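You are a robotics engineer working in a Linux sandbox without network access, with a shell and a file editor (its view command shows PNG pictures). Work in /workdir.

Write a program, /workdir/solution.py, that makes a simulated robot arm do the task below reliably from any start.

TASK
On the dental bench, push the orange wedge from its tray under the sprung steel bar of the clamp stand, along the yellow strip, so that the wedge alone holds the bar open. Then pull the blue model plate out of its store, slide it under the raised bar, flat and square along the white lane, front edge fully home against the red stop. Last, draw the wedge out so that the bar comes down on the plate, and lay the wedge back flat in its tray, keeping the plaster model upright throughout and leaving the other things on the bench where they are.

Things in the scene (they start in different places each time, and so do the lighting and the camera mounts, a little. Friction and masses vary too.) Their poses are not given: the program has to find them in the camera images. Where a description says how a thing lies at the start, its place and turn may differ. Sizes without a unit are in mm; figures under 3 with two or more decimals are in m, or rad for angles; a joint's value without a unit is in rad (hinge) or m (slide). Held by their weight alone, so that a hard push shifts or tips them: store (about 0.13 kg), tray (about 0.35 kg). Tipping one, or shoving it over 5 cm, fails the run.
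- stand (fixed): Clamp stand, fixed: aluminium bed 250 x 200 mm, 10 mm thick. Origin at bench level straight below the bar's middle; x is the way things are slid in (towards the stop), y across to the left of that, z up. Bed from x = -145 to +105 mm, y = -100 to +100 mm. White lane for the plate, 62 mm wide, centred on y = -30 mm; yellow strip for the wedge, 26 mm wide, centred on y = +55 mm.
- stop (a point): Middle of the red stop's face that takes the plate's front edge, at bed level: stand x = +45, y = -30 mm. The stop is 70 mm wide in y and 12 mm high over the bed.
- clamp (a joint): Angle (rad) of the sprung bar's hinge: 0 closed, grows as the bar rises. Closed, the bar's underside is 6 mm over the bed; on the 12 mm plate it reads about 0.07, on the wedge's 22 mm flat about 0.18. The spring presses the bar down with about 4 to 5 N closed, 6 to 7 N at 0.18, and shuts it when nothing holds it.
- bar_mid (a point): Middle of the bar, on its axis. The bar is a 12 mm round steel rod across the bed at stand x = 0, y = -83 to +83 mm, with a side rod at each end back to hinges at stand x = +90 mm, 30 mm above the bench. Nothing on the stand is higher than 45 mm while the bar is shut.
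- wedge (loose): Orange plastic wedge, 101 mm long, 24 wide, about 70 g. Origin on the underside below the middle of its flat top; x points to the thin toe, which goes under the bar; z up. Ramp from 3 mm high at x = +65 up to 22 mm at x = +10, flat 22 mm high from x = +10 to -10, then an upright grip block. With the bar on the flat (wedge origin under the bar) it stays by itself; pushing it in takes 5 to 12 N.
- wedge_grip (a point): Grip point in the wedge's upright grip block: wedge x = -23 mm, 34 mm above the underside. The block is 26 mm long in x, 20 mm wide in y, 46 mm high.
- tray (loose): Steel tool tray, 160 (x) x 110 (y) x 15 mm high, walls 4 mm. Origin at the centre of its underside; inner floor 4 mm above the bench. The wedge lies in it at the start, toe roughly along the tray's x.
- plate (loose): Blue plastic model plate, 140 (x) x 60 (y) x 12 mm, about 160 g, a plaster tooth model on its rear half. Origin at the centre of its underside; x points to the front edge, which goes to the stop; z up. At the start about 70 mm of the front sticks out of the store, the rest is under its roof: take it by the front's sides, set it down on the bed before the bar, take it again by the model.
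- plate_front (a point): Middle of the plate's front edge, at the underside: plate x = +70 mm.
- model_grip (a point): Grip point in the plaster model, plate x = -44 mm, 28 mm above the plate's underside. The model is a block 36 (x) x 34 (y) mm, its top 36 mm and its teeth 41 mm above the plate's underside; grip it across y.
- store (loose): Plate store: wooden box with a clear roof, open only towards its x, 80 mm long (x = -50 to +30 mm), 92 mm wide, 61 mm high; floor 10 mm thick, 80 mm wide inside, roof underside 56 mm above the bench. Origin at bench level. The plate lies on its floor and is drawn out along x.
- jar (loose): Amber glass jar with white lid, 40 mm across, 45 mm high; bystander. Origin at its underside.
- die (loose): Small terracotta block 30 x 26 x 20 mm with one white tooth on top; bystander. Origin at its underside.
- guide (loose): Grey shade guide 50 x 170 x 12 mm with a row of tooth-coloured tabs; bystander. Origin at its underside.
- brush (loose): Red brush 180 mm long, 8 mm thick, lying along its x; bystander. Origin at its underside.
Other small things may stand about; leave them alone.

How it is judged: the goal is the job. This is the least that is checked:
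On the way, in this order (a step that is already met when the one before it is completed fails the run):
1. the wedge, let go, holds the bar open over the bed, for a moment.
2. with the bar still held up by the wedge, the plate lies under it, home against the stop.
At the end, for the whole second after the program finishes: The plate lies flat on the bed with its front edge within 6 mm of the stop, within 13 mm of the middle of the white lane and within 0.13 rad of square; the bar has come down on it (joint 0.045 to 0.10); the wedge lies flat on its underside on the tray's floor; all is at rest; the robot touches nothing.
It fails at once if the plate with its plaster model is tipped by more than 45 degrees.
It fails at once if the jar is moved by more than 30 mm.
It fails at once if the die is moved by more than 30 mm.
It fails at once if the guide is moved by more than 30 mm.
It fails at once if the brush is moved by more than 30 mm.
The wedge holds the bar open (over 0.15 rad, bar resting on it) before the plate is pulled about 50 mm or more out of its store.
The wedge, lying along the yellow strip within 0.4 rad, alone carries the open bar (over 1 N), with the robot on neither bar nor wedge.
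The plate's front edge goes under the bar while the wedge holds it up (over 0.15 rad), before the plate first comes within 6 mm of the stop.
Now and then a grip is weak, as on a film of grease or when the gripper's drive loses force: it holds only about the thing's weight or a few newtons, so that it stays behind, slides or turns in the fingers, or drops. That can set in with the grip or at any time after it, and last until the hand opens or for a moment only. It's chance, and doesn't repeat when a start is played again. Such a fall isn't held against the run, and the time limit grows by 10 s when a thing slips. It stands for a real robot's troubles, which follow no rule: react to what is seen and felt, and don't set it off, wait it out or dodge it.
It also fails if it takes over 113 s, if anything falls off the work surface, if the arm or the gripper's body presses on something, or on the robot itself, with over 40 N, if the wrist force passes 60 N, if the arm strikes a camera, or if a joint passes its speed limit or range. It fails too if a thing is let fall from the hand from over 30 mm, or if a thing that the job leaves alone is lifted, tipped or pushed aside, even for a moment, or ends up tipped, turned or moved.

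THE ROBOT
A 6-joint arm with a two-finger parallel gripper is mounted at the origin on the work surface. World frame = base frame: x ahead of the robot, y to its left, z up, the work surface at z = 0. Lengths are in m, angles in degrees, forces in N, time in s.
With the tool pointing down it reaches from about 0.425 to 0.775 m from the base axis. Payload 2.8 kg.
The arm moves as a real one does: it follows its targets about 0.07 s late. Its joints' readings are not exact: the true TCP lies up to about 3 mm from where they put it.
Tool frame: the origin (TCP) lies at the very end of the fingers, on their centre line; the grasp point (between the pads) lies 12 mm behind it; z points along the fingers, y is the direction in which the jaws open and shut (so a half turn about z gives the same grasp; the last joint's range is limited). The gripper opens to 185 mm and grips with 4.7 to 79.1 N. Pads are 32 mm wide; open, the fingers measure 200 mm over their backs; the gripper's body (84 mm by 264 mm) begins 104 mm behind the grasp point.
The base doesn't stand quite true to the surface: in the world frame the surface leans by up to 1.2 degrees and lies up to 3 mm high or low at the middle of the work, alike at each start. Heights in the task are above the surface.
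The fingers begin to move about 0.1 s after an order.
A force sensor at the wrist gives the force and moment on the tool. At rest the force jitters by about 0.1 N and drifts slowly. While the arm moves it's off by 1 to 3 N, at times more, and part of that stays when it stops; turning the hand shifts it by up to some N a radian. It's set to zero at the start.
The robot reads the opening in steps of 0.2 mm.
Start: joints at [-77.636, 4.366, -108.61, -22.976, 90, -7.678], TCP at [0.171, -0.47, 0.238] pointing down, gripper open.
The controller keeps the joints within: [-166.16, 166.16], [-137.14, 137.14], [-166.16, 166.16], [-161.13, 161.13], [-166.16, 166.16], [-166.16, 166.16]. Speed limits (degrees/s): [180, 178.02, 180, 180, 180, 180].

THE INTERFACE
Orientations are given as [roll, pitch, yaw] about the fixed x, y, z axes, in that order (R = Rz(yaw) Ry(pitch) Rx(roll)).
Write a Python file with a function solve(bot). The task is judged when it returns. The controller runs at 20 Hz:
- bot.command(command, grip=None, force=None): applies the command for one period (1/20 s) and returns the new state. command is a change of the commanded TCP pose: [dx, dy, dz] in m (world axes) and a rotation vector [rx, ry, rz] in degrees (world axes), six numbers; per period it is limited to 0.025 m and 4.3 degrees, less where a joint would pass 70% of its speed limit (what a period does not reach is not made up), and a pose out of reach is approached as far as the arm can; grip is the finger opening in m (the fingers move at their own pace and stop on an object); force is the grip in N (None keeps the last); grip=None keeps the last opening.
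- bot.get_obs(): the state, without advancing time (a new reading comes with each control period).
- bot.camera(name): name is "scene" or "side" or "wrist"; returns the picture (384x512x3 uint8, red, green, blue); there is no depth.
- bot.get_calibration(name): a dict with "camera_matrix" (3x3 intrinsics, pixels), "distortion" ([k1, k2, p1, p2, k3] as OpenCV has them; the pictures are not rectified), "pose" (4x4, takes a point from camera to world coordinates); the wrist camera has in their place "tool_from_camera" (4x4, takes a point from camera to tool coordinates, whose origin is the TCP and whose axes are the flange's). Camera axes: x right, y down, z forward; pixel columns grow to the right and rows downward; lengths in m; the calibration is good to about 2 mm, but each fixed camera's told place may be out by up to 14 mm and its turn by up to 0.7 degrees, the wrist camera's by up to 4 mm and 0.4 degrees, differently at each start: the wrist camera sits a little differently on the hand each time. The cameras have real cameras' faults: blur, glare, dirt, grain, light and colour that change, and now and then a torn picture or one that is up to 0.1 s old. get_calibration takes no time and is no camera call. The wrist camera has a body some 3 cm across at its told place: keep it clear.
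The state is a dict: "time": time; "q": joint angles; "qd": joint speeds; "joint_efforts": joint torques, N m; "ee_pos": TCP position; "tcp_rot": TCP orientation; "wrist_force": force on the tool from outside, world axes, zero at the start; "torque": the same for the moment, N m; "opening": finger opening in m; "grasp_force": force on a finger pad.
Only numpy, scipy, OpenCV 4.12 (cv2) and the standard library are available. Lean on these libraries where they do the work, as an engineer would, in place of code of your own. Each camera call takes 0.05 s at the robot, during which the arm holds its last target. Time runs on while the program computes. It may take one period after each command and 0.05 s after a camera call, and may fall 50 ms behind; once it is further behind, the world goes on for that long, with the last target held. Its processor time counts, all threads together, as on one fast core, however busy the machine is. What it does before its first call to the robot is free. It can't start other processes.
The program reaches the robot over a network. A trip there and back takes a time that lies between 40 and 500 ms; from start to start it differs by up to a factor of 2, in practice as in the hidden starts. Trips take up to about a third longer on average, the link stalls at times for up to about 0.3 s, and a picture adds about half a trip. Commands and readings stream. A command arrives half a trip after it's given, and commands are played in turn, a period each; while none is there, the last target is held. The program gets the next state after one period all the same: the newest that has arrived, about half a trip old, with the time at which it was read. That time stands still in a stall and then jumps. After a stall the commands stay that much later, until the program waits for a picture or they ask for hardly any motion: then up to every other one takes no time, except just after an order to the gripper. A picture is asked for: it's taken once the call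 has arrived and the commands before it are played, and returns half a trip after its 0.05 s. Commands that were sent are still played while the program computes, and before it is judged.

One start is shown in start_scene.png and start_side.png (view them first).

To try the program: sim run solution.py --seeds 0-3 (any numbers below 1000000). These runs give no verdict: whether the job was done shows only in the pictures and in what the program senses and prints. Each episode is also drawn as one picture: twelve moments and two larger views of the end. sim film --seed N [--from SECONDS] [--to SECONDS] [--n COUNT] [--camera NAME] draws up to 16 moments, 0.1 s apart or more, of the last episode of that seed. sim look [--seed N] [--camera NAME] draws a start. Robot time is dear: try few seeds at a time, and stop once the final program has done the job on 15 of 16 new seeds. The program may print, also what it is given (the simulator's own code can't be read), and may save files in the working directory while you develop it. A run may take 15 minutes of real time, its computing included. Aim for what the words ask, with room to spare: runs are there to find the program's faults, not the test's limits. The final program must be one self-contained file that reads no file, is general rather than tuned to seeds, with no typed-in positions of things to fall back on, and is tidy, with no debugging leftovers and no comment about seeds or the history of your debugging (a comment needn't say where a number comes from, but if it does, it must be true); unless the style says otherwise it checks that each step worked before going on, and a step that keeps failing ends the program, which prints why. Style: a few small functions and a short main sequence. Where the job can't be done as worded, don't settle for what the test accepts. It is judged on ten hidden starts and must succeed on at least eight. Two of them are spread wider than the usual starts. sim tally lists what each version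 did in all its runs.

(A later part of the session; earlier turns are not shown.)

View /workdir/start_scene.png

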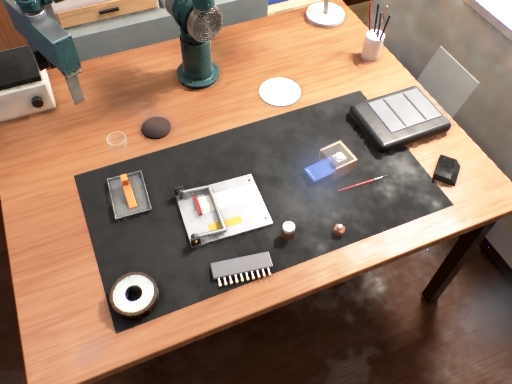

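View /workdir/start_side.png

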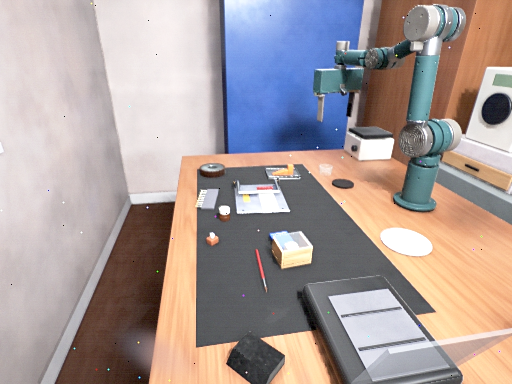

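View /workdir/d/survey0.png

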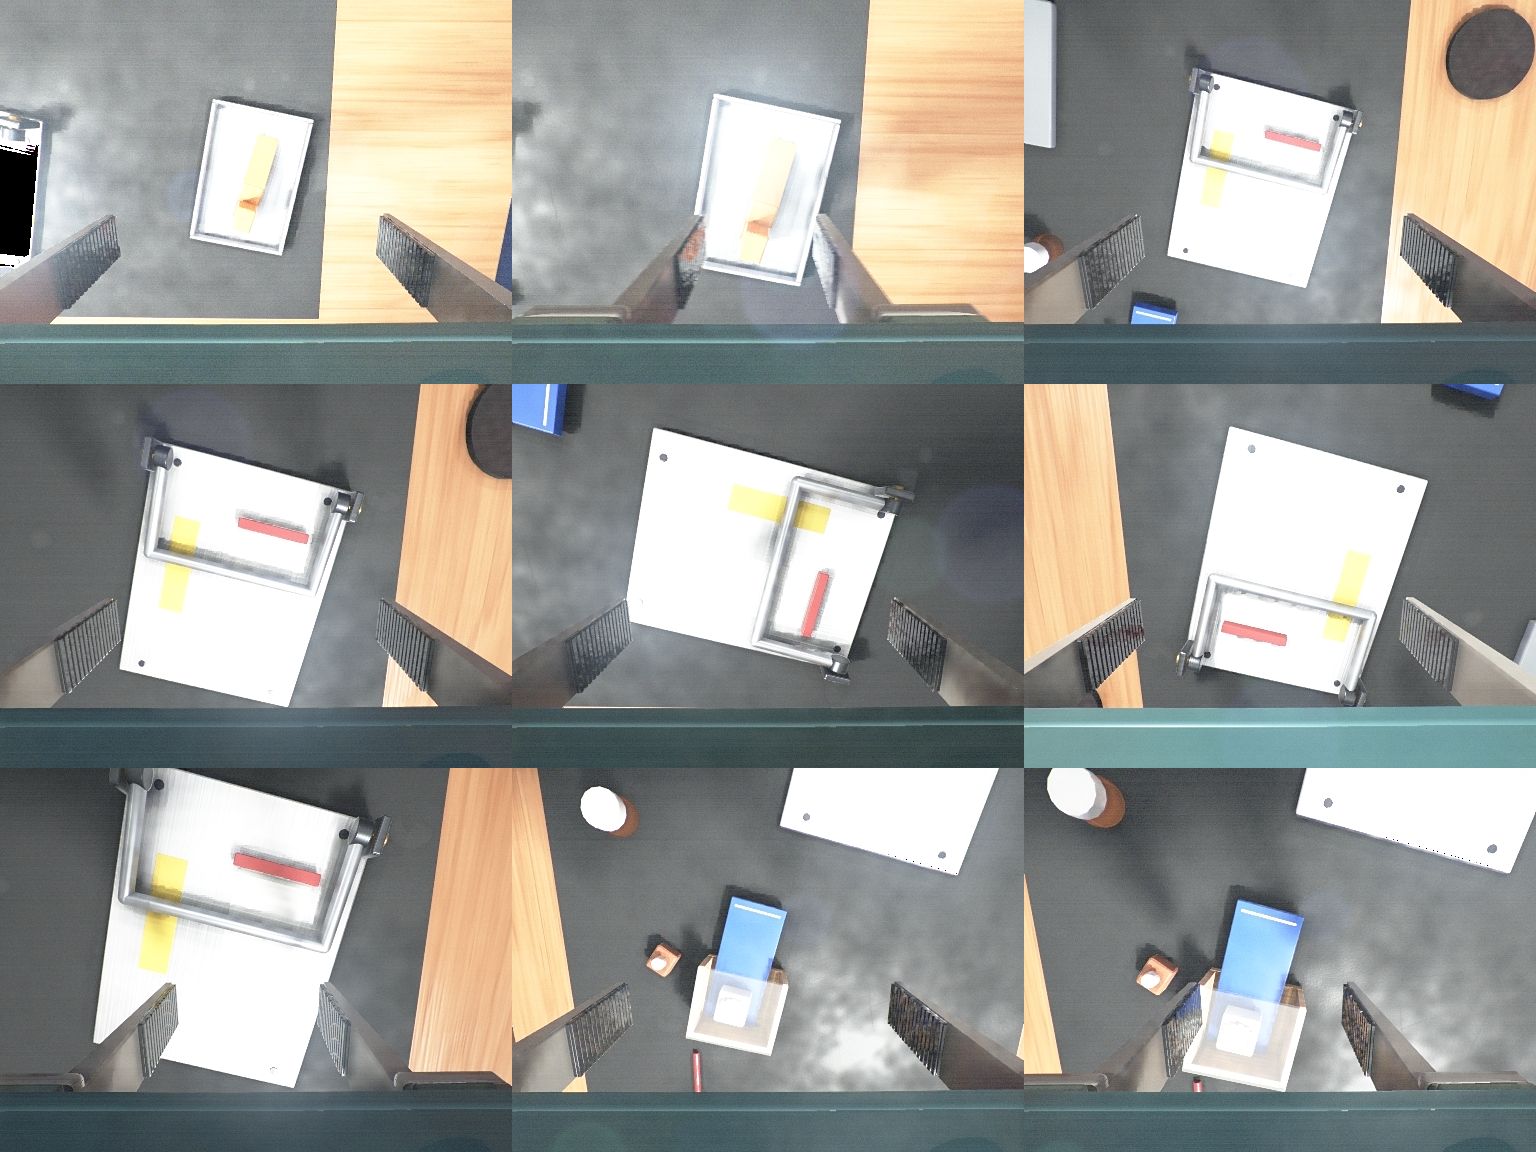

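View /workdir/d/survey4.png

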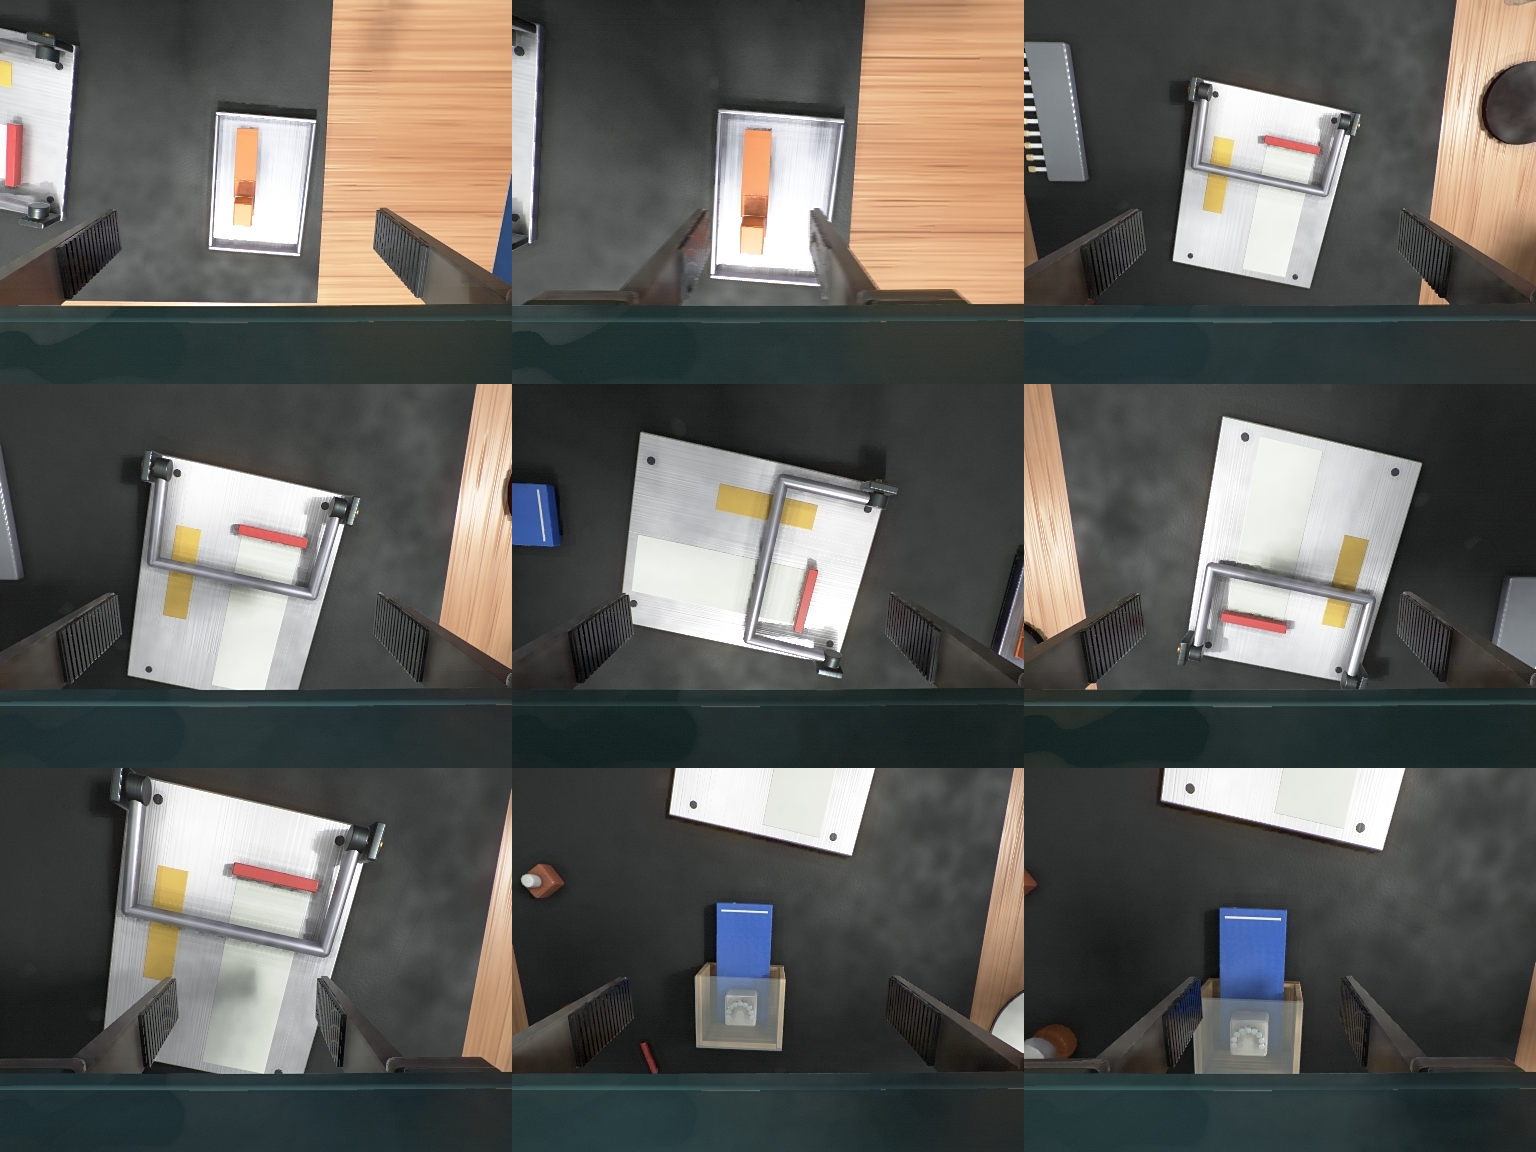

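```bash
cd /workdir; cat > t1.py <<'E'
import pickle,cv2,numpy as np
out=[]
for s in (0,4):
    cal,log,traj=pickle.load(open(f'd/survey{s}.pkl','rb')); c=cal['wrist']; print(c)
    T=np.linalg.inv(c['tool_from_camera'])
    row=[]
    for k in (2,9):
        n,im,o=log[k]; h=o['opening']/2
        im=(255*(im/255.)**.7).astype(np.uint8)
        big=cv2.resize(im[:,:,::-1],None,fx=5,fy=5,interpolation=cv2.INTER_CUBIC)
        for sg in (-1,1):
            P=np.array([[16e-3,sg*h,0],[-16e-3,sg*h,0],[16e-3,sg*(h+.0075),0],[16e-3,sg*h,-.03],[-16e-3,sg*h,-.03]])
            uv=cv2.projectPoints(P@T[:3,:3].T+T[:3,3],np.zeros(3),np.zeros(3),c['camera_matrix'],c['distortion'])[0][:,0]
            for p in uv: cv2.circle(big,tuple(int(v) for v in (p+.5)*5),3,(0,0,255),-1)
            x,y=((uv[0]+.5)*5).astype(int); x0=x-380 if sg<0 else x-100
            row.append(big[y-60:y+480,x0:x0+480].copy())
    out.append(np.hstack(row))
cv2.imwrite('m.png',np.vstack(out))
E
python3 t1.py
cat > probe2.py <<'E'
import numpy as np, cv2, pickle, time
from scipy.spatial.transform import Rotation as Rot
def down(yaw): return Rot.from_euler('xyz',[180,0,yaw],degrees=True)
def solve(bot):
    np.set_printoptions(precision=4,suppress=True)
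    o=bot.get_obs(); P=np.array(o['ee_pos']); R=Rot.from_euler('xyz',o['tcp_rot'],degrees=True)
    def move(p,yaw,grip=None):
        nonlocal P,R
        d=np.array(p)-P; r=(down(yaw)*R.inv()).as_rotvec(degrees=True)
        n=int(max(np.linalg.norm(d)/.016*1.5,np.linalg.norm(r)/3.5*1.5,8))
        s=np.linspace(0,1,n+1); s=np.diff(3*s**2-2*s**3)
        for k in s: bot.command(np.r_[d*k,r*k],grip=grip)
        P=np.array(p); R=down(yaw)
        for k in range(8): o=bot.command(np.zeros(6))
        return o
    def touch(v,show):
        nonlocal P
        f0=bot.get_obs()['wrist_force']; H=[]
        for i in range(150):
            o=bot.command([0,0,-v,0,0,0]); P[2]-=v; H.append((o['time'],P[2]*1e3,o['ee_pos'][2]*1e3,*(o['wrist_force']-f0)))
            if (o['wrist_force']-f0)[2]>4: break
        for i in range(10):
            o=bot.command(np.zeros(6)); H.append((o['time'],P[2]*1e3,o['ee_pos'][2]*1e3,*(o['wrist_force']-f0)))
        print(np.round(H[-show:],2)); print(o['ee_pos'])
    move([.52,-.03,.1],-90,.03)
    move([.52,-.03,.025],-90); touch(.0003,26)
    move([.52,-.03,.06],-90)
    for k in range(12): o=bot.command(np.zeros(6),grip=.1); print(round(o['time'],2),round(o['opening'],4),end='; ')
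    for xy in ([.47,.06],[.66,.0],[.66,-.33],[.45,-.31]):
        move([*P[:2],.07],-90,.02)
        move([*xy,.07],-90); move([*xy,.018],-90); touch(.0004,2)
    move([*P[:2],.07],-90)
E
sim run probe2.py --seeds 4
```

View /workdir/m.png

```text
{'camera_matrix': array([[312.728,   0.   , 257.1  ],
       [  0.   , 312.368, 194.532],
       [  0.   ,   0.   ,   1.   ]]), 'distortion': array([-0.05466,  0.06127, -0.00058,  0.00097, -0.02018]), 'tool_from_camera': array([[ 9.52265490e-04, -9.69809241e-01, -2.43862933e-01,
         7.77232722e-02],
       [ 9.99999479e-01,  8.34002566e-04,  5.88205829e-04,
         8.26632141e-03],
       [-3.67065137e-04, -2.43863366e-01,  9.69809530e-01,
        -2.10374820e-01],
       [ 0.00000000e+00,  0.00000000e+00,  0.00000000e+00,
         1.00000000e+00]])}
{'camera_matrix': array([[312.728,   0.   , 257.1  ],
       [  0.   , 312.368, 194.532],
       [  0.   ,   0.   ,   1.   ]]), 'distortion': array([-0.05466,  0.06127, -0.00058,  0.00097, -0.02018]), 'tool_from_camera': array([[ 9.52265490e-04, -9.69809241e-01, -2.43862933e-01,
         7.77224050e-02],
       [ 9.99999479e-01,  8.34002566e-04,  5.88205829e-04,
         8.26529151e-03],
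       [-3.67065137e-04, -2.43863366e-01,  9.69809530e-01,
        -2.10372297e-01],
       [ 0.00000000e+00,  0.00000000e+00,  0.00000000e+00,
         1.00000000e+00]])}
seed 4: stopped at 6.73 s: the force at the wrist passed 60 N (6.73 s)
  peaks (forces smoothed over 0.04 s; joint_speed as a share of its limit): {'wrist_N': 60.88, 'joint_speed': 0.32}
seed 4 drawn, picture: /workdir/pics/film_4_4.png
1 run
```

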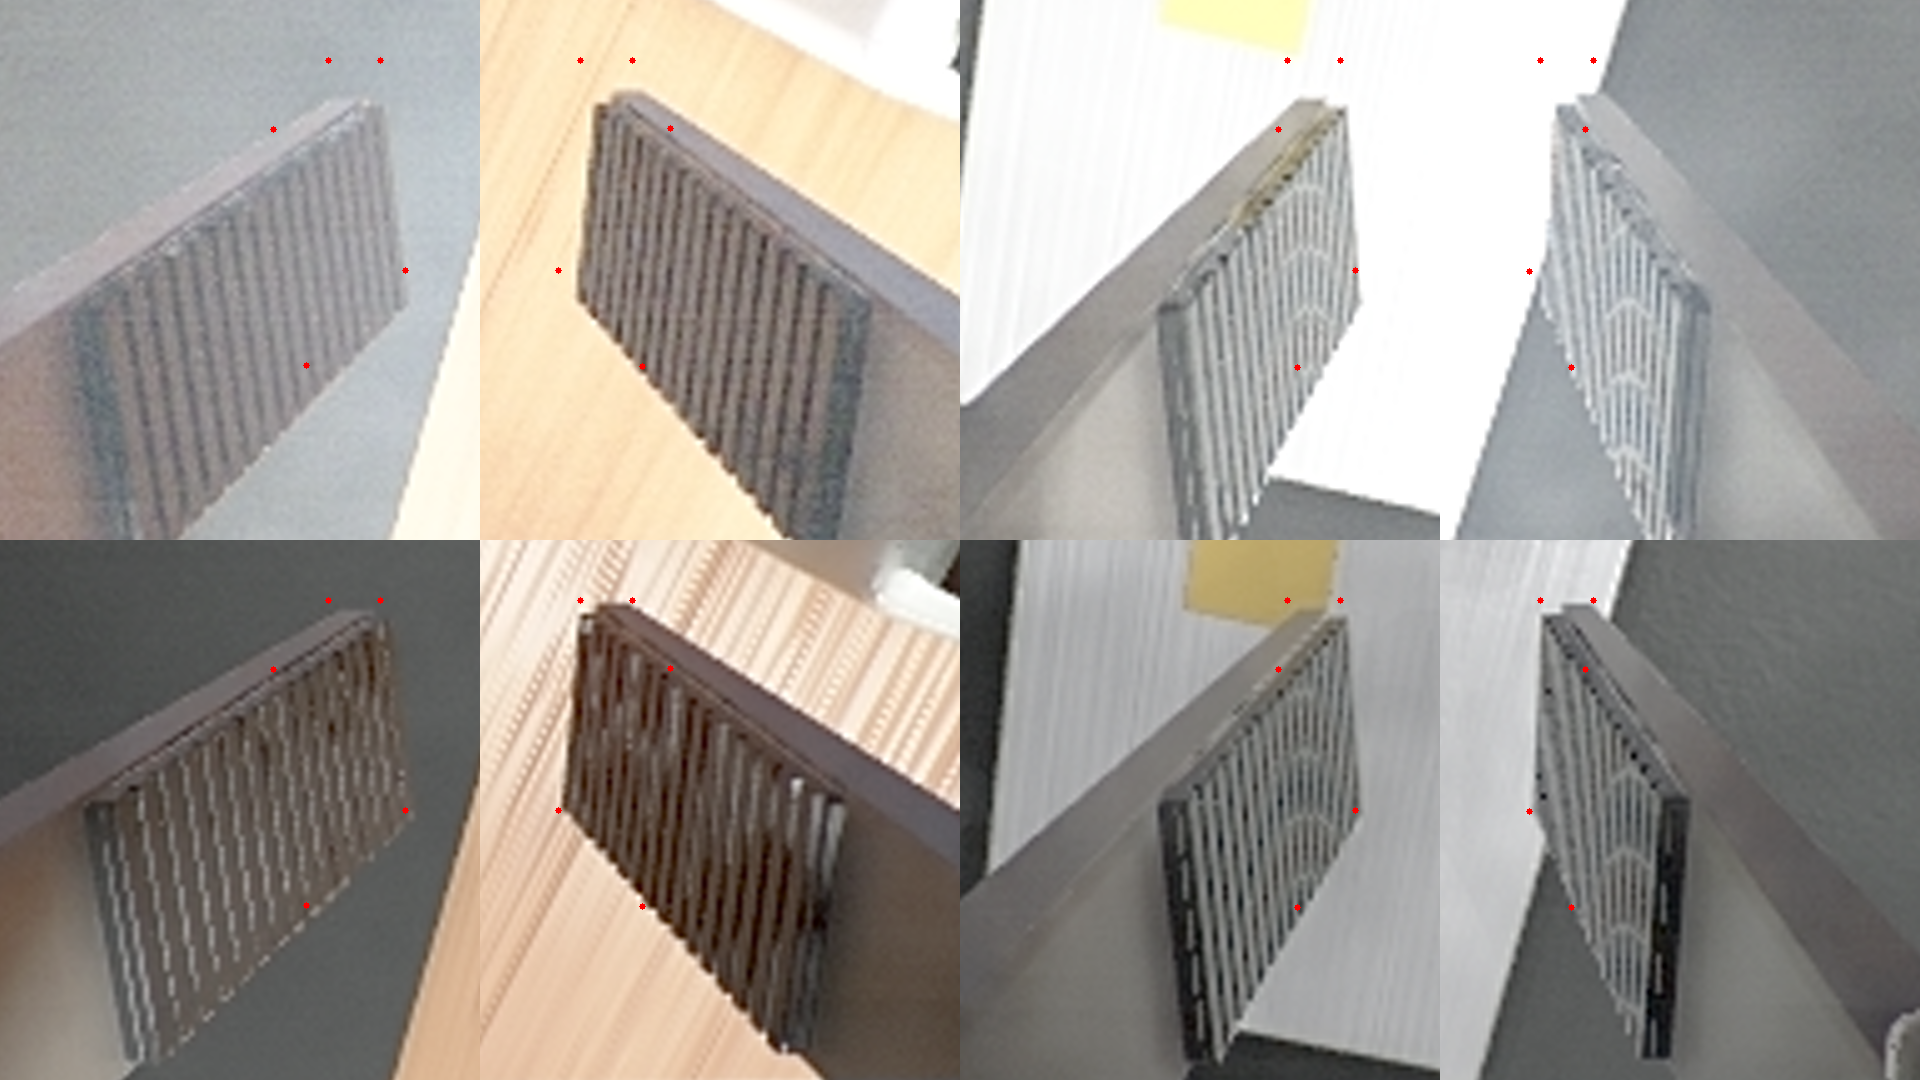

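```bash
cd /workdir; python3 - <<'E'
s=open('probe2.py').read()
a=s.index("    def touch"); 
s=s[:a]+'''    def touch(v,show):
        nonlocal P
        f0=bot.get_obs()['wrist_force']; H=[]
        for i in range(150):
            o=bot.command([0,0,-v,0,0,0]); P[2]-=v; H.append((o['time'],P[2]*1e3,o['ee_pos'][2]*1e3,*(o['wrist_force']-f0)))
            if (o['wrist_force']-f0)[2]>3: break
        print(H[-1], o['ee_pos'])
        for i in range(8):
            o=bot.command(np.zeros(6)); H.append((o['time'],P[2]*1e3,o['ee_pos'][2]*1e3,*(o['wrist_force']-f0)))
        print(np.round(H[-show:],2))
    move([.52,-.03,.1],-90,.03)
    move([.52,-.03,.016],-90); touch(.0001,18)
    move([.52,-.03,.06],-90)
    for k in range(16): o=bot.command(np.zeros(6),grip=.1); print(round(o['time'],2),round(o['opening'],4),end='; ')
    for xy in ([.47,.06],[.66,.0],[.66,-.33]):
        move([*P[:2],.07],-90,.02)
        move([*xy,.07],-90); move([*xy,.008],-90); touch(.00012,1)
    move([*P[:2],.07],-90)
'''
open('probe2.py','w').write(s)
E
sim run probe2.py --seeds 4
```

```text
seed 4: stopped at 16.42 s: the force at the wrist passed 60 N (16.42 s)
  peaks (forces smoothed over 0.04 s; joint_speed as a share of its limit): {'wrist_N': 68.4, 'joint_speed': 0.38}
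  printed:
    (6.175, np.float64(11.30000000000003), np.float64(12.890081419776019), np.float64(-2.22489062238525), np.float64(2.263052382532367), np.float64(4.064171287127283)) [ 0.5201 -0.0305  0.0129]
    [[  5.69  12.2   13.82   0.29   0.33  -0.17]
     [  5.75  12.1   13.7    0.23   0.41  -0.1 ]
     [  5.83  12.    13.53   0.24   0.32   0.04]
     [  5.88  11.9   13.43   0.07   0.41  -0.07]
     [  5.92  11.8   13.36   0.12   0.3   -0.16]
     [  5.98  11.7   13.23   0.2    0.36   0.04]
     [  6.02  11.6   13.17   0.29   0.42   0.03]
     [  6.07  11.5   13.07   0.18   0.37  -0.22]
     [  6.12  11.4   12.95   0.18   0.2   -0.28]
     [  6.18  11.3   12.89  -2.22   2.26   4.06]
     [  6.23  11.3   12.88  -3.35   2.39   6.03]
     [  6.28  11.3   12.87  -5.06   2.6    8.34]
     [  6.33  11.3   12.87  -6.38   2.99  10.56]
     [  6.38  11.3   12.86  -7.46   3.09  12.61]
     [  6.42  11.3   12.87  -8.48   3.16  14.09]
     [  6.48  11.3   12.85 -10.27   3.55  16.45]
     [  6.51  11.3   12.84 -10.9    3.77  17.97]
     [  6.56  11.3   12.84 -11.75   3.95  19.33]]
    7.42 0.0299; 7.47 0.0299; 7.49 0.0299; 7.54 0.0299; 7.63 0.0299; 7.68 0.0322; 7.73 0.0389; 7.78 0.0473; 7.83 0.0565; 7.88 0.0641; 7.92 0.0735; 7.96 0.0798; 7.99 0.086; 8.04 0.0946; 8.12 0.0991; 8.18 0.0997; (13.2333, np.float64(1.7599999999999911), np.float64(3.2167202962680492), np.float64(-4.713112596339551), np.float64(0.04092730374569964), np.float64(7.305638850672955)) [0.4702 0.0595 0.0032]
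    [[13.63  1.76  3.16 -9.72 -0.18 17.15]]
seed 4 drawn, picture: /workdir/pics/film_5_4.png
1 run
```

```bash
cd /workdir; cat > t2.py <<'E'
import pickle,cv2,numpy as np
from scipy.spatial.transform import Rotation as Rot
np.set_printoptions(precision=1,suppress=True,linewidth=200)
cal,log,traj=pickle.load(open('d/survey4.pkl','rb')); c=cal['wrist']; K=c['camera_matrix']
outs=[]
for k,cor in ((8,[(1422,463),(1223,416),None,None]),(5,None)):
    n,im,o=log[k]; u=cv2.undistort(im,K,c['distortion'])
    T=np.eye(4);T[:3,:3]=Rot.from_euler('xyz',o['tcp_rot'],degrees=True).as_matrix();T[:3,3]=o['ee_pos']
    C=np.linalg.inv(T@c['tool_from_camera'])
    a=np.radians(-102); S=np.array([[np.cos(a),-np.sin(a),0,.515],[np.sin(a),np.cos(a),0,-.135],[0,0,1,.013],[0,0,0,1]])
    M=C@S; H=K@M[:3,[0,1,3]]@np.array([[1/3000,0,-.18],[0,-1/3000,.13],[0,0,1]])
    r=cv2.warpPerspective(u,H,(960,780),flags=cv2.INTER_CUBIC|cv2.WARP_INVERSE_MAP); outs.append(r[:,:,::-1])
cv2.imwrite('m.png',np.hstack(outs))
P=np.array([t['ee_pos'] for t in traj])*1e3
print(P[28:60]); 
E
python3 t2.py; for s in $(seq 8 27); do sim look --seed $s --camera scene; done | tail -1
```

View /workdir/m.png

```text
[[ 429.5 -443.3  159.9]
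 [ 438.3 -442.6  157.3]
 [ 448.8 -441.8  154.4]
 [ 452.4 -441.6  153.5]
 [ 454.6 -441.5  152.9]
 [ 457.5 -441.4  152.1]
 [ 458.5 -441.4  151.6]
 [ 458.5 -441.   151.4]
 [ 458.5 -440.9  151.3]
 [ 458.5 -440.9  151.3]
 [ 458.5 -440.8  151.3]
 [ 459.2 -441.7  150.4]
 [ 459.9 -442.5  146.6]
 [ 460.1 -442.7  140.6]
 [ 460.6 -443.3  131.4]
 [ 460.4 -443.1  118.4]
 [ 459.5 -442.   103.9]
 [ 458.4 -440.7   90.9]
 [ 457.5 -439.6   82.9]
 [ 457.  -439.1   77.9]
 [ 457.5 -439.6   78.1]
 [ 458.6 -440.9   80.8]
 [ 458.7 -441.    81.1]
 [ 458.7 -441.1   81.2]
 [ 458.7 -441.1   81.2]
 [ 458.7 -441.1   81.2]
 [ 458.7 -441.1   81.2]
 [ 457.4 -439.5   81.8]
 [ 457.4 -439.5   81.9]
 [ 457.4 -439.5   82. ]
 [ 457.4 -439.4   82. ]
 [ 457.4 -437.9   82.4]]
picture: /workdir/pics/look_29.png
```

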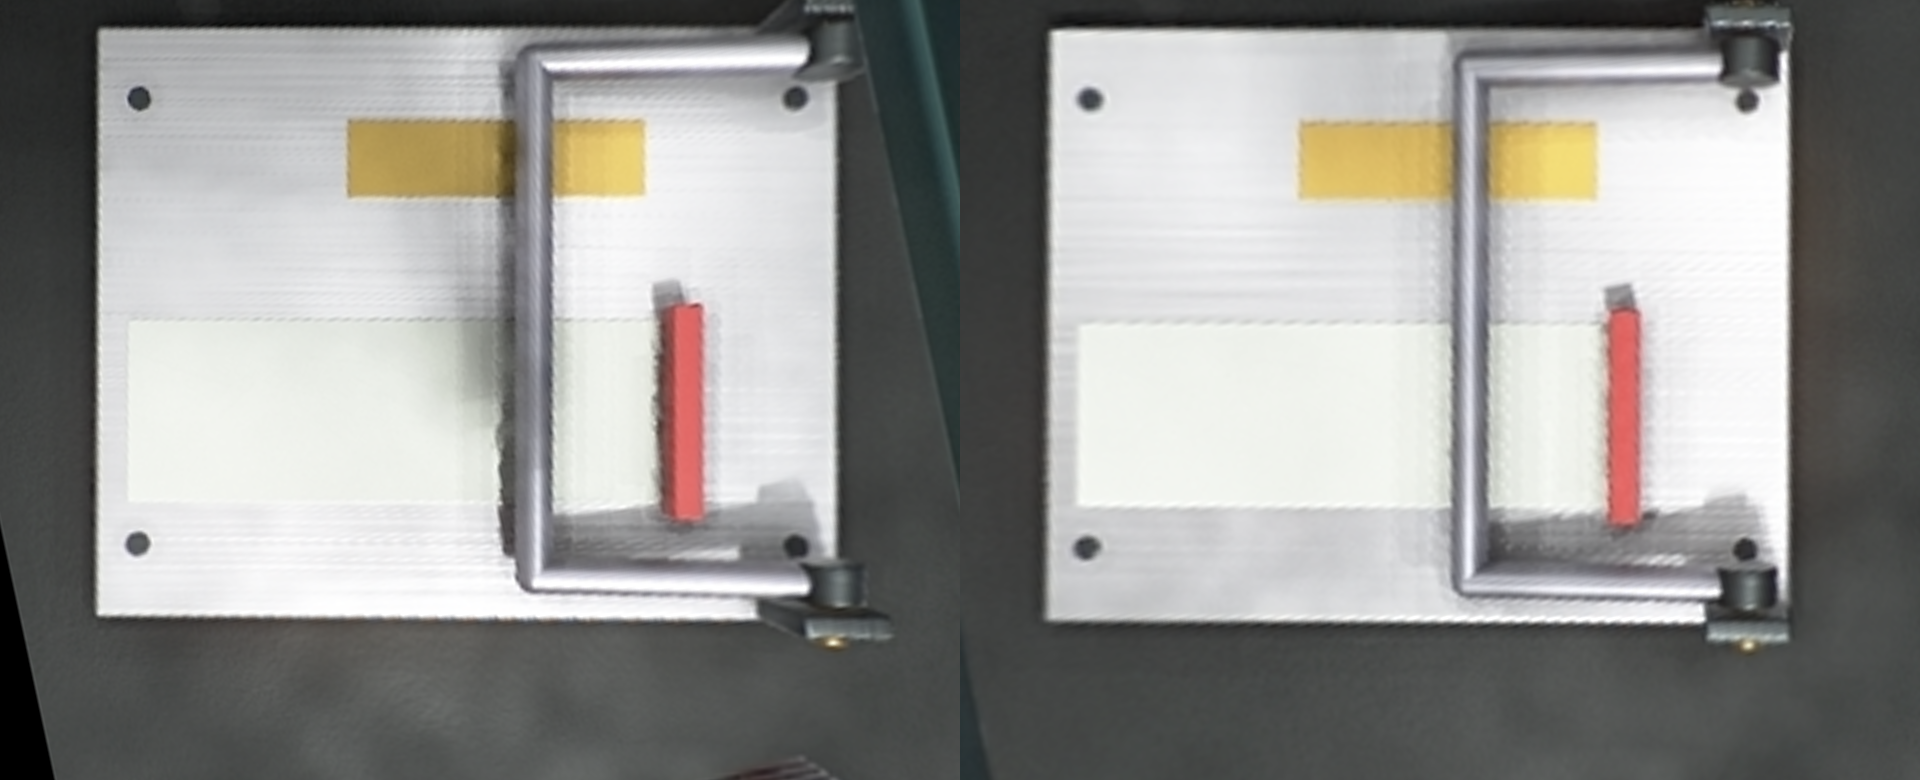

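```bash
cd /workdir; cat > head.py <<'E'
"""Wedge the clamp open, slide the model plate home under its bar, and put the wedge back.

Poses are 4x4 matrices in metres. Helpers that take plain numbers take mm and degrees.
"""
from collections import namedtuple
from itertools import product

import cv2
import numpy as np
from numpy.linalg import inv, norm
from scipy.ndimage import map_coordinates
from scipy.optimize import least_squares
from scipy.spatial.transform import Rotation

cv2.setNumThreads(1)
MM = 1e-3


class Failure(Exception):
    """A step cannot be done; the message says why."""


# ---------------------------------------------------------------- geometry

def frame(x=0, y=0, z=0, yaw=0, pitch=0, roll=0):
    pose = np.eye(4)
    pose[:3, :3] = Rotation.from_euler("xyz", [roll, pitch, yaw], degrees=True).as_matrix()
    pose[:3, 3] = np.array([x, y, z]) * MM
    return pose


def numbers(pose):
    """The inverse of frame(): x, y, z, yaw, pitch, roll."""
    angles = Rotation.from_matrix(pose[:3, :3]).as_euler("xyz", degrees=True)
    return np.r_[pose[:3, 3] / MM, angles[::-1]]


def apply(pose, points):
    return points @ pose[:3, :3].T + pose[:3, 3]


def wrap(angle):
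    return (angle + 180) % 360 - 180


def box(xs, ys, zs):
    return np.array(list(product(xs, ys, zs))) * MM


# ---------------------------------------------------------------- models

# A thing is a list of convex parts, lowest first. `colour` is what the coarse search paints;
# `tint` is the mix of R, G and B that falls off across the part's outline (None: not fitted).
Part = namedtuple("Part", "corners colour tint", defaults=[None])
BRIGHT, DARK = (.33, .33, .33), (-.33, -.33, -.33)
ORANGE, RED, YELLOW, BLUE = (1, -.85, -.15), (1, -1, 0), (.5, .5, -1), (-1, 0, 1)
MAT, STEEL = (70, 70, 70), (150, 150, 150)

BAR = [Part(box((-7, 7), (-90, 90), (16, 44)), STEEL)]
STAND = [Part(box((-145, 105), (-100, 100), (10,)), (230, 230, 230), BRIGHT),
         Part(box((-60, 40), (42, 68), (10,)), (240, 210, 90), YELLOW),
         Part(box((45, 55), (-65, 5), (10, 22)), (220, 70, 70), RED),
         Part(box((-6, 6), (-89, 89), (16, 28)), STEEL),
         *[Part(box((0, 90), (77 * s, 89 * s), (16, 36)), STEEL) for s in (-1, 1)],
         *[Part(box((76, 105), (78 * s, 106 * s), (10, 45)), MAT) for s in (-1, 1)]]
WEDGE = [Part(np.vstack([box((-10, 10), (-12, 12), (0, 22)), box((65,), (-12, 12), (0, 3))]), (245, 155, 85), ORANGE),
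         Part(box((-36, -10), (-10, 10), (0, 46)), (245, 155, 85), ORANGE)]
TRAY = [Part(box((-80, 80), (-55, 55), (15,)), (200, 200, 200), BRIGHT)]
PLATE = [Part(box((-70, 70), (-30, 30), (0, 12)), (60, 100, 210), BLUE),
         Part(box((-62, -26), (-17, 17), (12, 41)), (220, 220, 215))]
STORE = [Part(box((-80, 0), (-46, 46), (-10, 51)), (190, 175, 160))]  # in the frame of the plate in it


def pads(opening):
    return [Part(box((-16, 16), (s * opening / 2,), (-30, 0)), MAT, DARK) for s in (-1, 1)]


def hand(opening):
    """What hides things from the wrist camera, in the tool frame."""
    fingers = [np.vstack([box((-17, 18), (s * opening / 2, s * (opening / 2 + 8)), (0,)),
                          box((-20, 22), (s * opening / 2, s * (opening / 2 + 18)), (-116,))]) for s in (-1, 1)]
    return [Part(corners, MAT) for corners in fingers + [box((-42, 46), (-132, 132), (-116, -140))]]


# ---------------------------------------------------------------- vision

class View:
    """An undistorted picture and the pose it was taken from."""

    def __init__(self, image, lens, camera, tool=None, opening=None):
        self.matrix, self.camera, self.tool, self.opening = lens["camera_matrix"], camera, tool, opening
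        image = cv2.undistort(cv2.medianBlur(image, 3), self.matrix, lens["distortion"])
        self.image = image.astype(np.float32)

    def pixels(self, points):
        """Where points given in the camera frame show in the picture."""
        rays = points @ self.matrix.T
        return rays[:, :2] / np.maximum(rays[:, 2:], .02)

    def cover(self, parts, pose, grow=0):
        """Mask of the pixels that the parts cover at the world pose."""
        mask = np.zeros(self.image.shape[:2], np.uint8)
        for part in parts:
            fill(mask, self.pixels(apply(inv(self.camera) @ pose, part.corners)), 1)
        return cv2.dilate(mask, np.ones((2 * grow + 1,) * 2, np.uint8))


def fill(image, points, value):
    cv2.fillConvexPoly(image, cv2.convexHull(np.round(points * 16).astype(np.int32)), value, shift=4)


def features(image, light):
    """Brightness, weighted by `light`, and two colour differences."""
    return cv2.transform(image, np.array([[light / 3] * 3, [1, -1, 0], [0, 1, -1]]))


def search(view, parts, plane, extent, yaws, light, cell):
    """Coarse pose of a thing lying on `plane` within +-extent (x, y; mm), by template matching."""
    radius = max(norm(part.corners[:, :2], axis=1).max() for part in parts) / MM + 25
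    size = int(radius / cell)
    half = (np.array(extent) / cell).astype(int) + size
    to_plane = np.array([[cell * MM, 0, -half[0] * cell * MM], [0, cell * MM, -half[1] * cell * MM], [0, 0, 1]])
    warp = view.matrix @ (inv(view.camera) @ plane)[:3, [0, 1, 3]] @ to_plane
    top = cv2.warpPerspective(cv2.GaussianBlur(view.image, (3, 3), 0), warp, tuple(2 * half + 1),
                              flags=cv2.INTER_LINEAR | cv2.WARP_INVERSE_MAP, borderValue=MAT)
    top = features(top, light)
    eye = (inv(plane) @ view.camera)[:3, 3]
    found = []
    for yaw in yaws:
        template = np.full((2 * size + 1, 2 * size + 1, 3), MAT, np.float32)
        for part in parts:
            corners = apply(frame(yaw=yaw), part.corners)
            shadow = eye + (corners - eye) * eye[2] / (eye[2] - corners[:, 2:])
            fill(template, shadow[:, :2] / (cell * MM) + size, part.colour)
        _, score, _, spot = cv2.minMaxLoc(cv2.matchTemplate(top, features(template, light), cv2.TM_CCOEFF_NORMED))
        found.append((score, plane @ frame(*(np.array(spot) + size - half) * cell, yaw=yaw)))
    return max(found, key=lambda item: item[0])


def outline(view, parts, seen, hidden):
    """Yields (tint, model points, outward normals) along each part's unhidden outline."""
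    pose = view.camera @ seen
    hidden = hidden | view.cover([part for part in parts if not part.tint], pose, 2)
    for part in [part for part in parts if part.tint]:
        spots = view.pixels(apply(seen, part.corners))
        ring = cv2.convexHull(spots.astype(np.float32), returnPoints=False).ravel()
        points, normals = [], []
        for a, b in zip(ring, np.roll(ring, -1)):
            side = spots[b] - spots[a]
            steps = np.arange(2, min(norm(side), 600) - 1, 3)[:, None] / max(norm(side), 1)
            points.append(part.corners[a] + steps * (part.corners[b] - part.corners[a]))
            normals.append(np.tile([side[1], -side[0]], (len(steps), 1)) / max(norm(side), 1))
        points, normals = np.vstack(points), np.vstack(normals)
        beyond = view.pixels(apply(seen, points)) + 3 * normals
        blocked = hidden | view.cover([other for other in parts if other.tint == part.tint], pose)
        free = map_coordinates(blocked, beyond.T[::-1], order=0, cval=1) == 0
        if free.any():
            yield part.tint, points[free], normals[free]


def edges(view, parts, seen, hidden, reach):
    """Looks `reach` pixels to either side of the outline for its edge in the picture."""
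    offsets = np.arange(-reach - 1, reach + 1.1, .5)
    found = [np.empty((0, 8))]
    for tint, points, normals in outline(view, parts, seen, hidden):
        spots = view.pixels(apply(seen, points))
        lines = (spots[:, None] + offsets[:, None] * normals[:, None]).astype(np.float32)
        profile = cv2.remap(view.image, lines, None, cv2.INTER_LINEAR, borderMode=cv2.BORDER_REPLICATE) @ tint
        drop = np.maximum(profile[:, :-4] - profile[:, 4:], 0)
        near_peak = abs(offsets[2:-2] - offsets[2:-2][drop.argmax(1), None]) <= 1.5
        weight = near_peak * drop ** 2 + 1e-9
        shift = (weight * offsets[2:-2]).sum(1) / weight.sum(1)
        clear = drop.max(1) > max(6, .25 * np.percentile(drop.max(1), 75))
        found.append(np.c_[points, normals, spots + shift[:, None] * normals, clear])
    return np.vstack(found)


def fit(shots, seen, spread, reaches=(9, 5, 3)):
    """Fits outlines to pictures; returns the parameters and the share of the outline that matches.

    shots: (view, parts, hidden mask); seen(parameters, view): the thing's pose in the camera frame;
    spread: how far from zero each parameter is expected to be.
    """
    def misses(guess):
        """Pixels from outline to edge. The last parameter is how far light bleeds over an edge."""
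        return np.concatenate([((e[:, 5:7] - view.pixels(apply(seen(guess[:-1], view), e[:, :3]))) * e[:, 3:5]).sum(1)
                               for (view, _, _), e in zip(shots, found)]) - guess[-1]

    spread = np.r_[spread, .15]
    guess = np.zeros(len(spread))
    for reach in reaches:
        found = [edges(view, parts, seen(guess[:-1], view), hidden, reach) for view, parts, hidden in shots]
        clear, soft = np.vstack(found)[:, 7], reach / 4
        if clear.sum() < 15:
            return guess[:-1], 0
        guess = least_squares(lambda g: np.r_[clear * soft * np.arctan(misses(g) / soft), g / spread], guess,
                              method="lm", x_scale=spread, ftol=1e-3, max_nfev=8 * len(guess)).x
    return guess[:-1], np.mean(clear * (abs(misses(guess)) < 1.3))


def refine(views, parts, pose, spread, screens=()):
    """Exact pose of a thing that is near `pose`. screens: (parts, pose) of what may hide it."""
    shots = [(view, parts, sum((view.cover(*screen, 2) for screen in screens),
                               view.cover(hand(view.opening), view.tool, 2))) for view in views]
    change, match = fit(shots, lambda p, view: inv(view.camera) @ pose @ frame(*p), spread)
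    return pose @ frame(*change), match
E
cat > t3.py <<'E'
exec(open('head.py').read())
import pickle,time
cal,log,traj=pickle.load(open('d/survey0.pkl','rb')); c=cal['scene']
def draw(view,im,parts,pose,col=(0,255,0),k=1):
    for p in parts:
        uv=view.pixels(apply(inv(view.camera)@pose,p.corners))
        cv2.polylines(im,[cv2.convexHull(np.round(((uv+.5)*k-.5)*16).astype(np.int32))],True,col,1,cv2.LINE_AA,4)
out=[]
IN_STORE=[PLATE[0],STORE[0],PLATE[1]]
for i in list(range(1,9))+list(range(10,30)):
    im=cv2.imread(f'pics/look_{i}.png'); v=View(im[:,:,::-1].copy(),c,c['pose'])
    t=time.time()
    a=search(v,STAND,frame(580,0,0),(220,600),range(0,360,12),.5,5)
    b=search(v,WEDGE,frame(580,0,4),(220,600),range(0,180,15),0,4)
    d=search(v,IN_STORE,frame(580,0,10),(220,600),range(0,360,15),.3,5)
    print(i,round(time.time()-t,2),*[(round(x[0],2),numbers(x[1])[[0,1,3]].round().tolist()) for x in (a,b,d)])
    draw(v,im,STAND[:3],a[1]);draw(v,im,WEDGE,b[1]);draw(v,im,IN_STORE,d[1])
    out.append(im[100:310,50:440])
cv2.imwrite('m.png',np.vstack([np.hstack(out[k:k+4]) for k in range(0,28,4)]))
E
python3 t3.py
```

View /workdir/m.png

```text
1 0.39 (0.79, [470.0, -70.0, -96.0]) (0.77, [448.0, -436.0, 0.0]) (0.62, [630.0, 200.0, -105.0])
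2 0.42 (0.77, [530.0, 0.0, -72.0]) (0.88, [392.0, -308.0, 0.0]) (0.55, [565.0, 285.0, -105.0])
3 0.4 (0.84, [545.0, -95.0, -96.0]) (0.86, [512.0, -392.0, 0.0]) (0.84, [410.0, 235.0, -120.0])
4 0.44 (0.84, [465.0, -95.0, -84.0]) (0.78, [520.0, -384.0, 15.0]) (0.82, [525.0, 215.0, -105.0])
5 0.57 (0.82, [530.0, -140.0, -108.0]) (0.69, [460.0, -444.0, 0.0]) (0.8, [580.0, 165.0, -90.0])
6 0.55 (0.87, [500.0, 45.0, -96.0]) (0.83, [400.0, -288.0, 0.0]) (0.73, [530.0, 310.0, -105.0])
7 0.57 (0.69, [465.0, -40.0, -96.0]) (0.8, [508.0, -292.0, 15.0]) (0.77, [640.0, 195.0, -120.0])
8 0.56 (0.9, [485.0, -20.0, -96.0]) (0.89, [500.0, -320.0, 165.0]) (0.74, [450.0, 355.0, -60.0])
10 0.5 (0.77, [495.0, -55.0, -84.0]) (0.68, [420.0, -380.0, 0.0]) (0.75, [560.0, 310.0, -90.0])
11 0.53 (0.84, [560.0, -175.0, -84.0]) (0.79, [376.0, -452.0, 15.0]) (0.71, [400.0, 240.0, -75.0])
12 0.47 (0.8, [490.0, -80.0, -96.0]) (0.78, [432.0, -376.0, 15.0]) (0.36, [465.0, 215.0, -60.0])
13 0.4 (0.51, [385.0, -170.0, -108.0]) (0.8, [592.0, -352.0, 15.0]) (0.86, [420.0, 275.0, -120.0])
14 0.39 (0.87, [535.0, 10.0, -96.0]) (0.88, [496.0, -264.0, 0.0]) (0.78, [490.0, 290.0, -90.0])
15 0.4 (0.83, [665.0, 25.0, -96.0]) (0.74, [400.0, -380.0, 165.0]) (0.76, [515.0, 330.0, -75.0])
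16 0.4 (0.81, [555.0, -55.0, -84.0]) (0.82, [528.0, -340.0, 0.0]) (0.84, [390.0, 230.0, -105.0])
17 0.51 (0.83, [505.0, 40.0, -108.0]) (0.57, [680.0, -304.0, 45.0]) (0.77, [595.0, 285.0, -105.0])
18 0.45 (0.84, [525.0, -25.0, -96.0]) (0.62, [688.0, -316.0, 75.0]) (0.75, [550.0, 245.0, -105.0])
19 0.48 (0.84, [515.0, -90.0, -96.0]) (0.57, [612.0, 572.0, 105.0]) (0.45, [525.0, 270.0, -75.0])
20 0.44 (0.68, [465.0, 45.0, -96.0]) (0.75, [504.0, -304.0, 165.0]) (0.68, [460.0, 175.0, 60.0])
21 0.39 (0.58, [425.0, -170.0, -108.0]) (0.56, [488.0, -184.0, 90.0]) (0.84, [495.0, 300.0, -105.0])
22 0.39 (0.78, [450.0, -120.0, -84.0]) (0.57, [712.0, 24.0, 105.0]) (0.77, [510.0, 170.0, -60.0])
23 0.4 (0.8, [615.0, -145.0, -96.0]) (0.82, [568.0, -408.0, 15.0]) (0.73, [535.0, 205.0, -105.0])
24 0.42 (0.83, [550.0, -100.0, -84.0]) (0.78, [520.0, -344.0, 15.0]) (0.67, [600.0, 345.0, -60.0])
25 0.4 (0.75, [630.0, -100.0, -108.0]) (0.9, [440.0, -280.0, 0.0]) (0.83, [550.0, 280.0, -105.0])
26 0.4 (0.84, [555.0, -15.0, -96.0]) (0.89, [580.0, -344.0, 0.0]) (0.79, [575.0, 260.0, -90.0])
27 0.45 (0.83, [620.0, -120.0, -96.0]) (0.88, [540.0, -396.0, 0.0]) (0.83, [480.0, 200.0, -120.0])
28 0.39 (0.79, [585.0, -45.0, -84.0]) (0.68, [592.0, -324.0, 15.0]) (0.77, [465.0, 330.0, -75.0])
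29 0.39 (0.67, [585.0, -30.0, -96.0]) (0.62, [628.0, -240.0, 165.0]) (0.7, [505.0, 230.0, -120.0])
```

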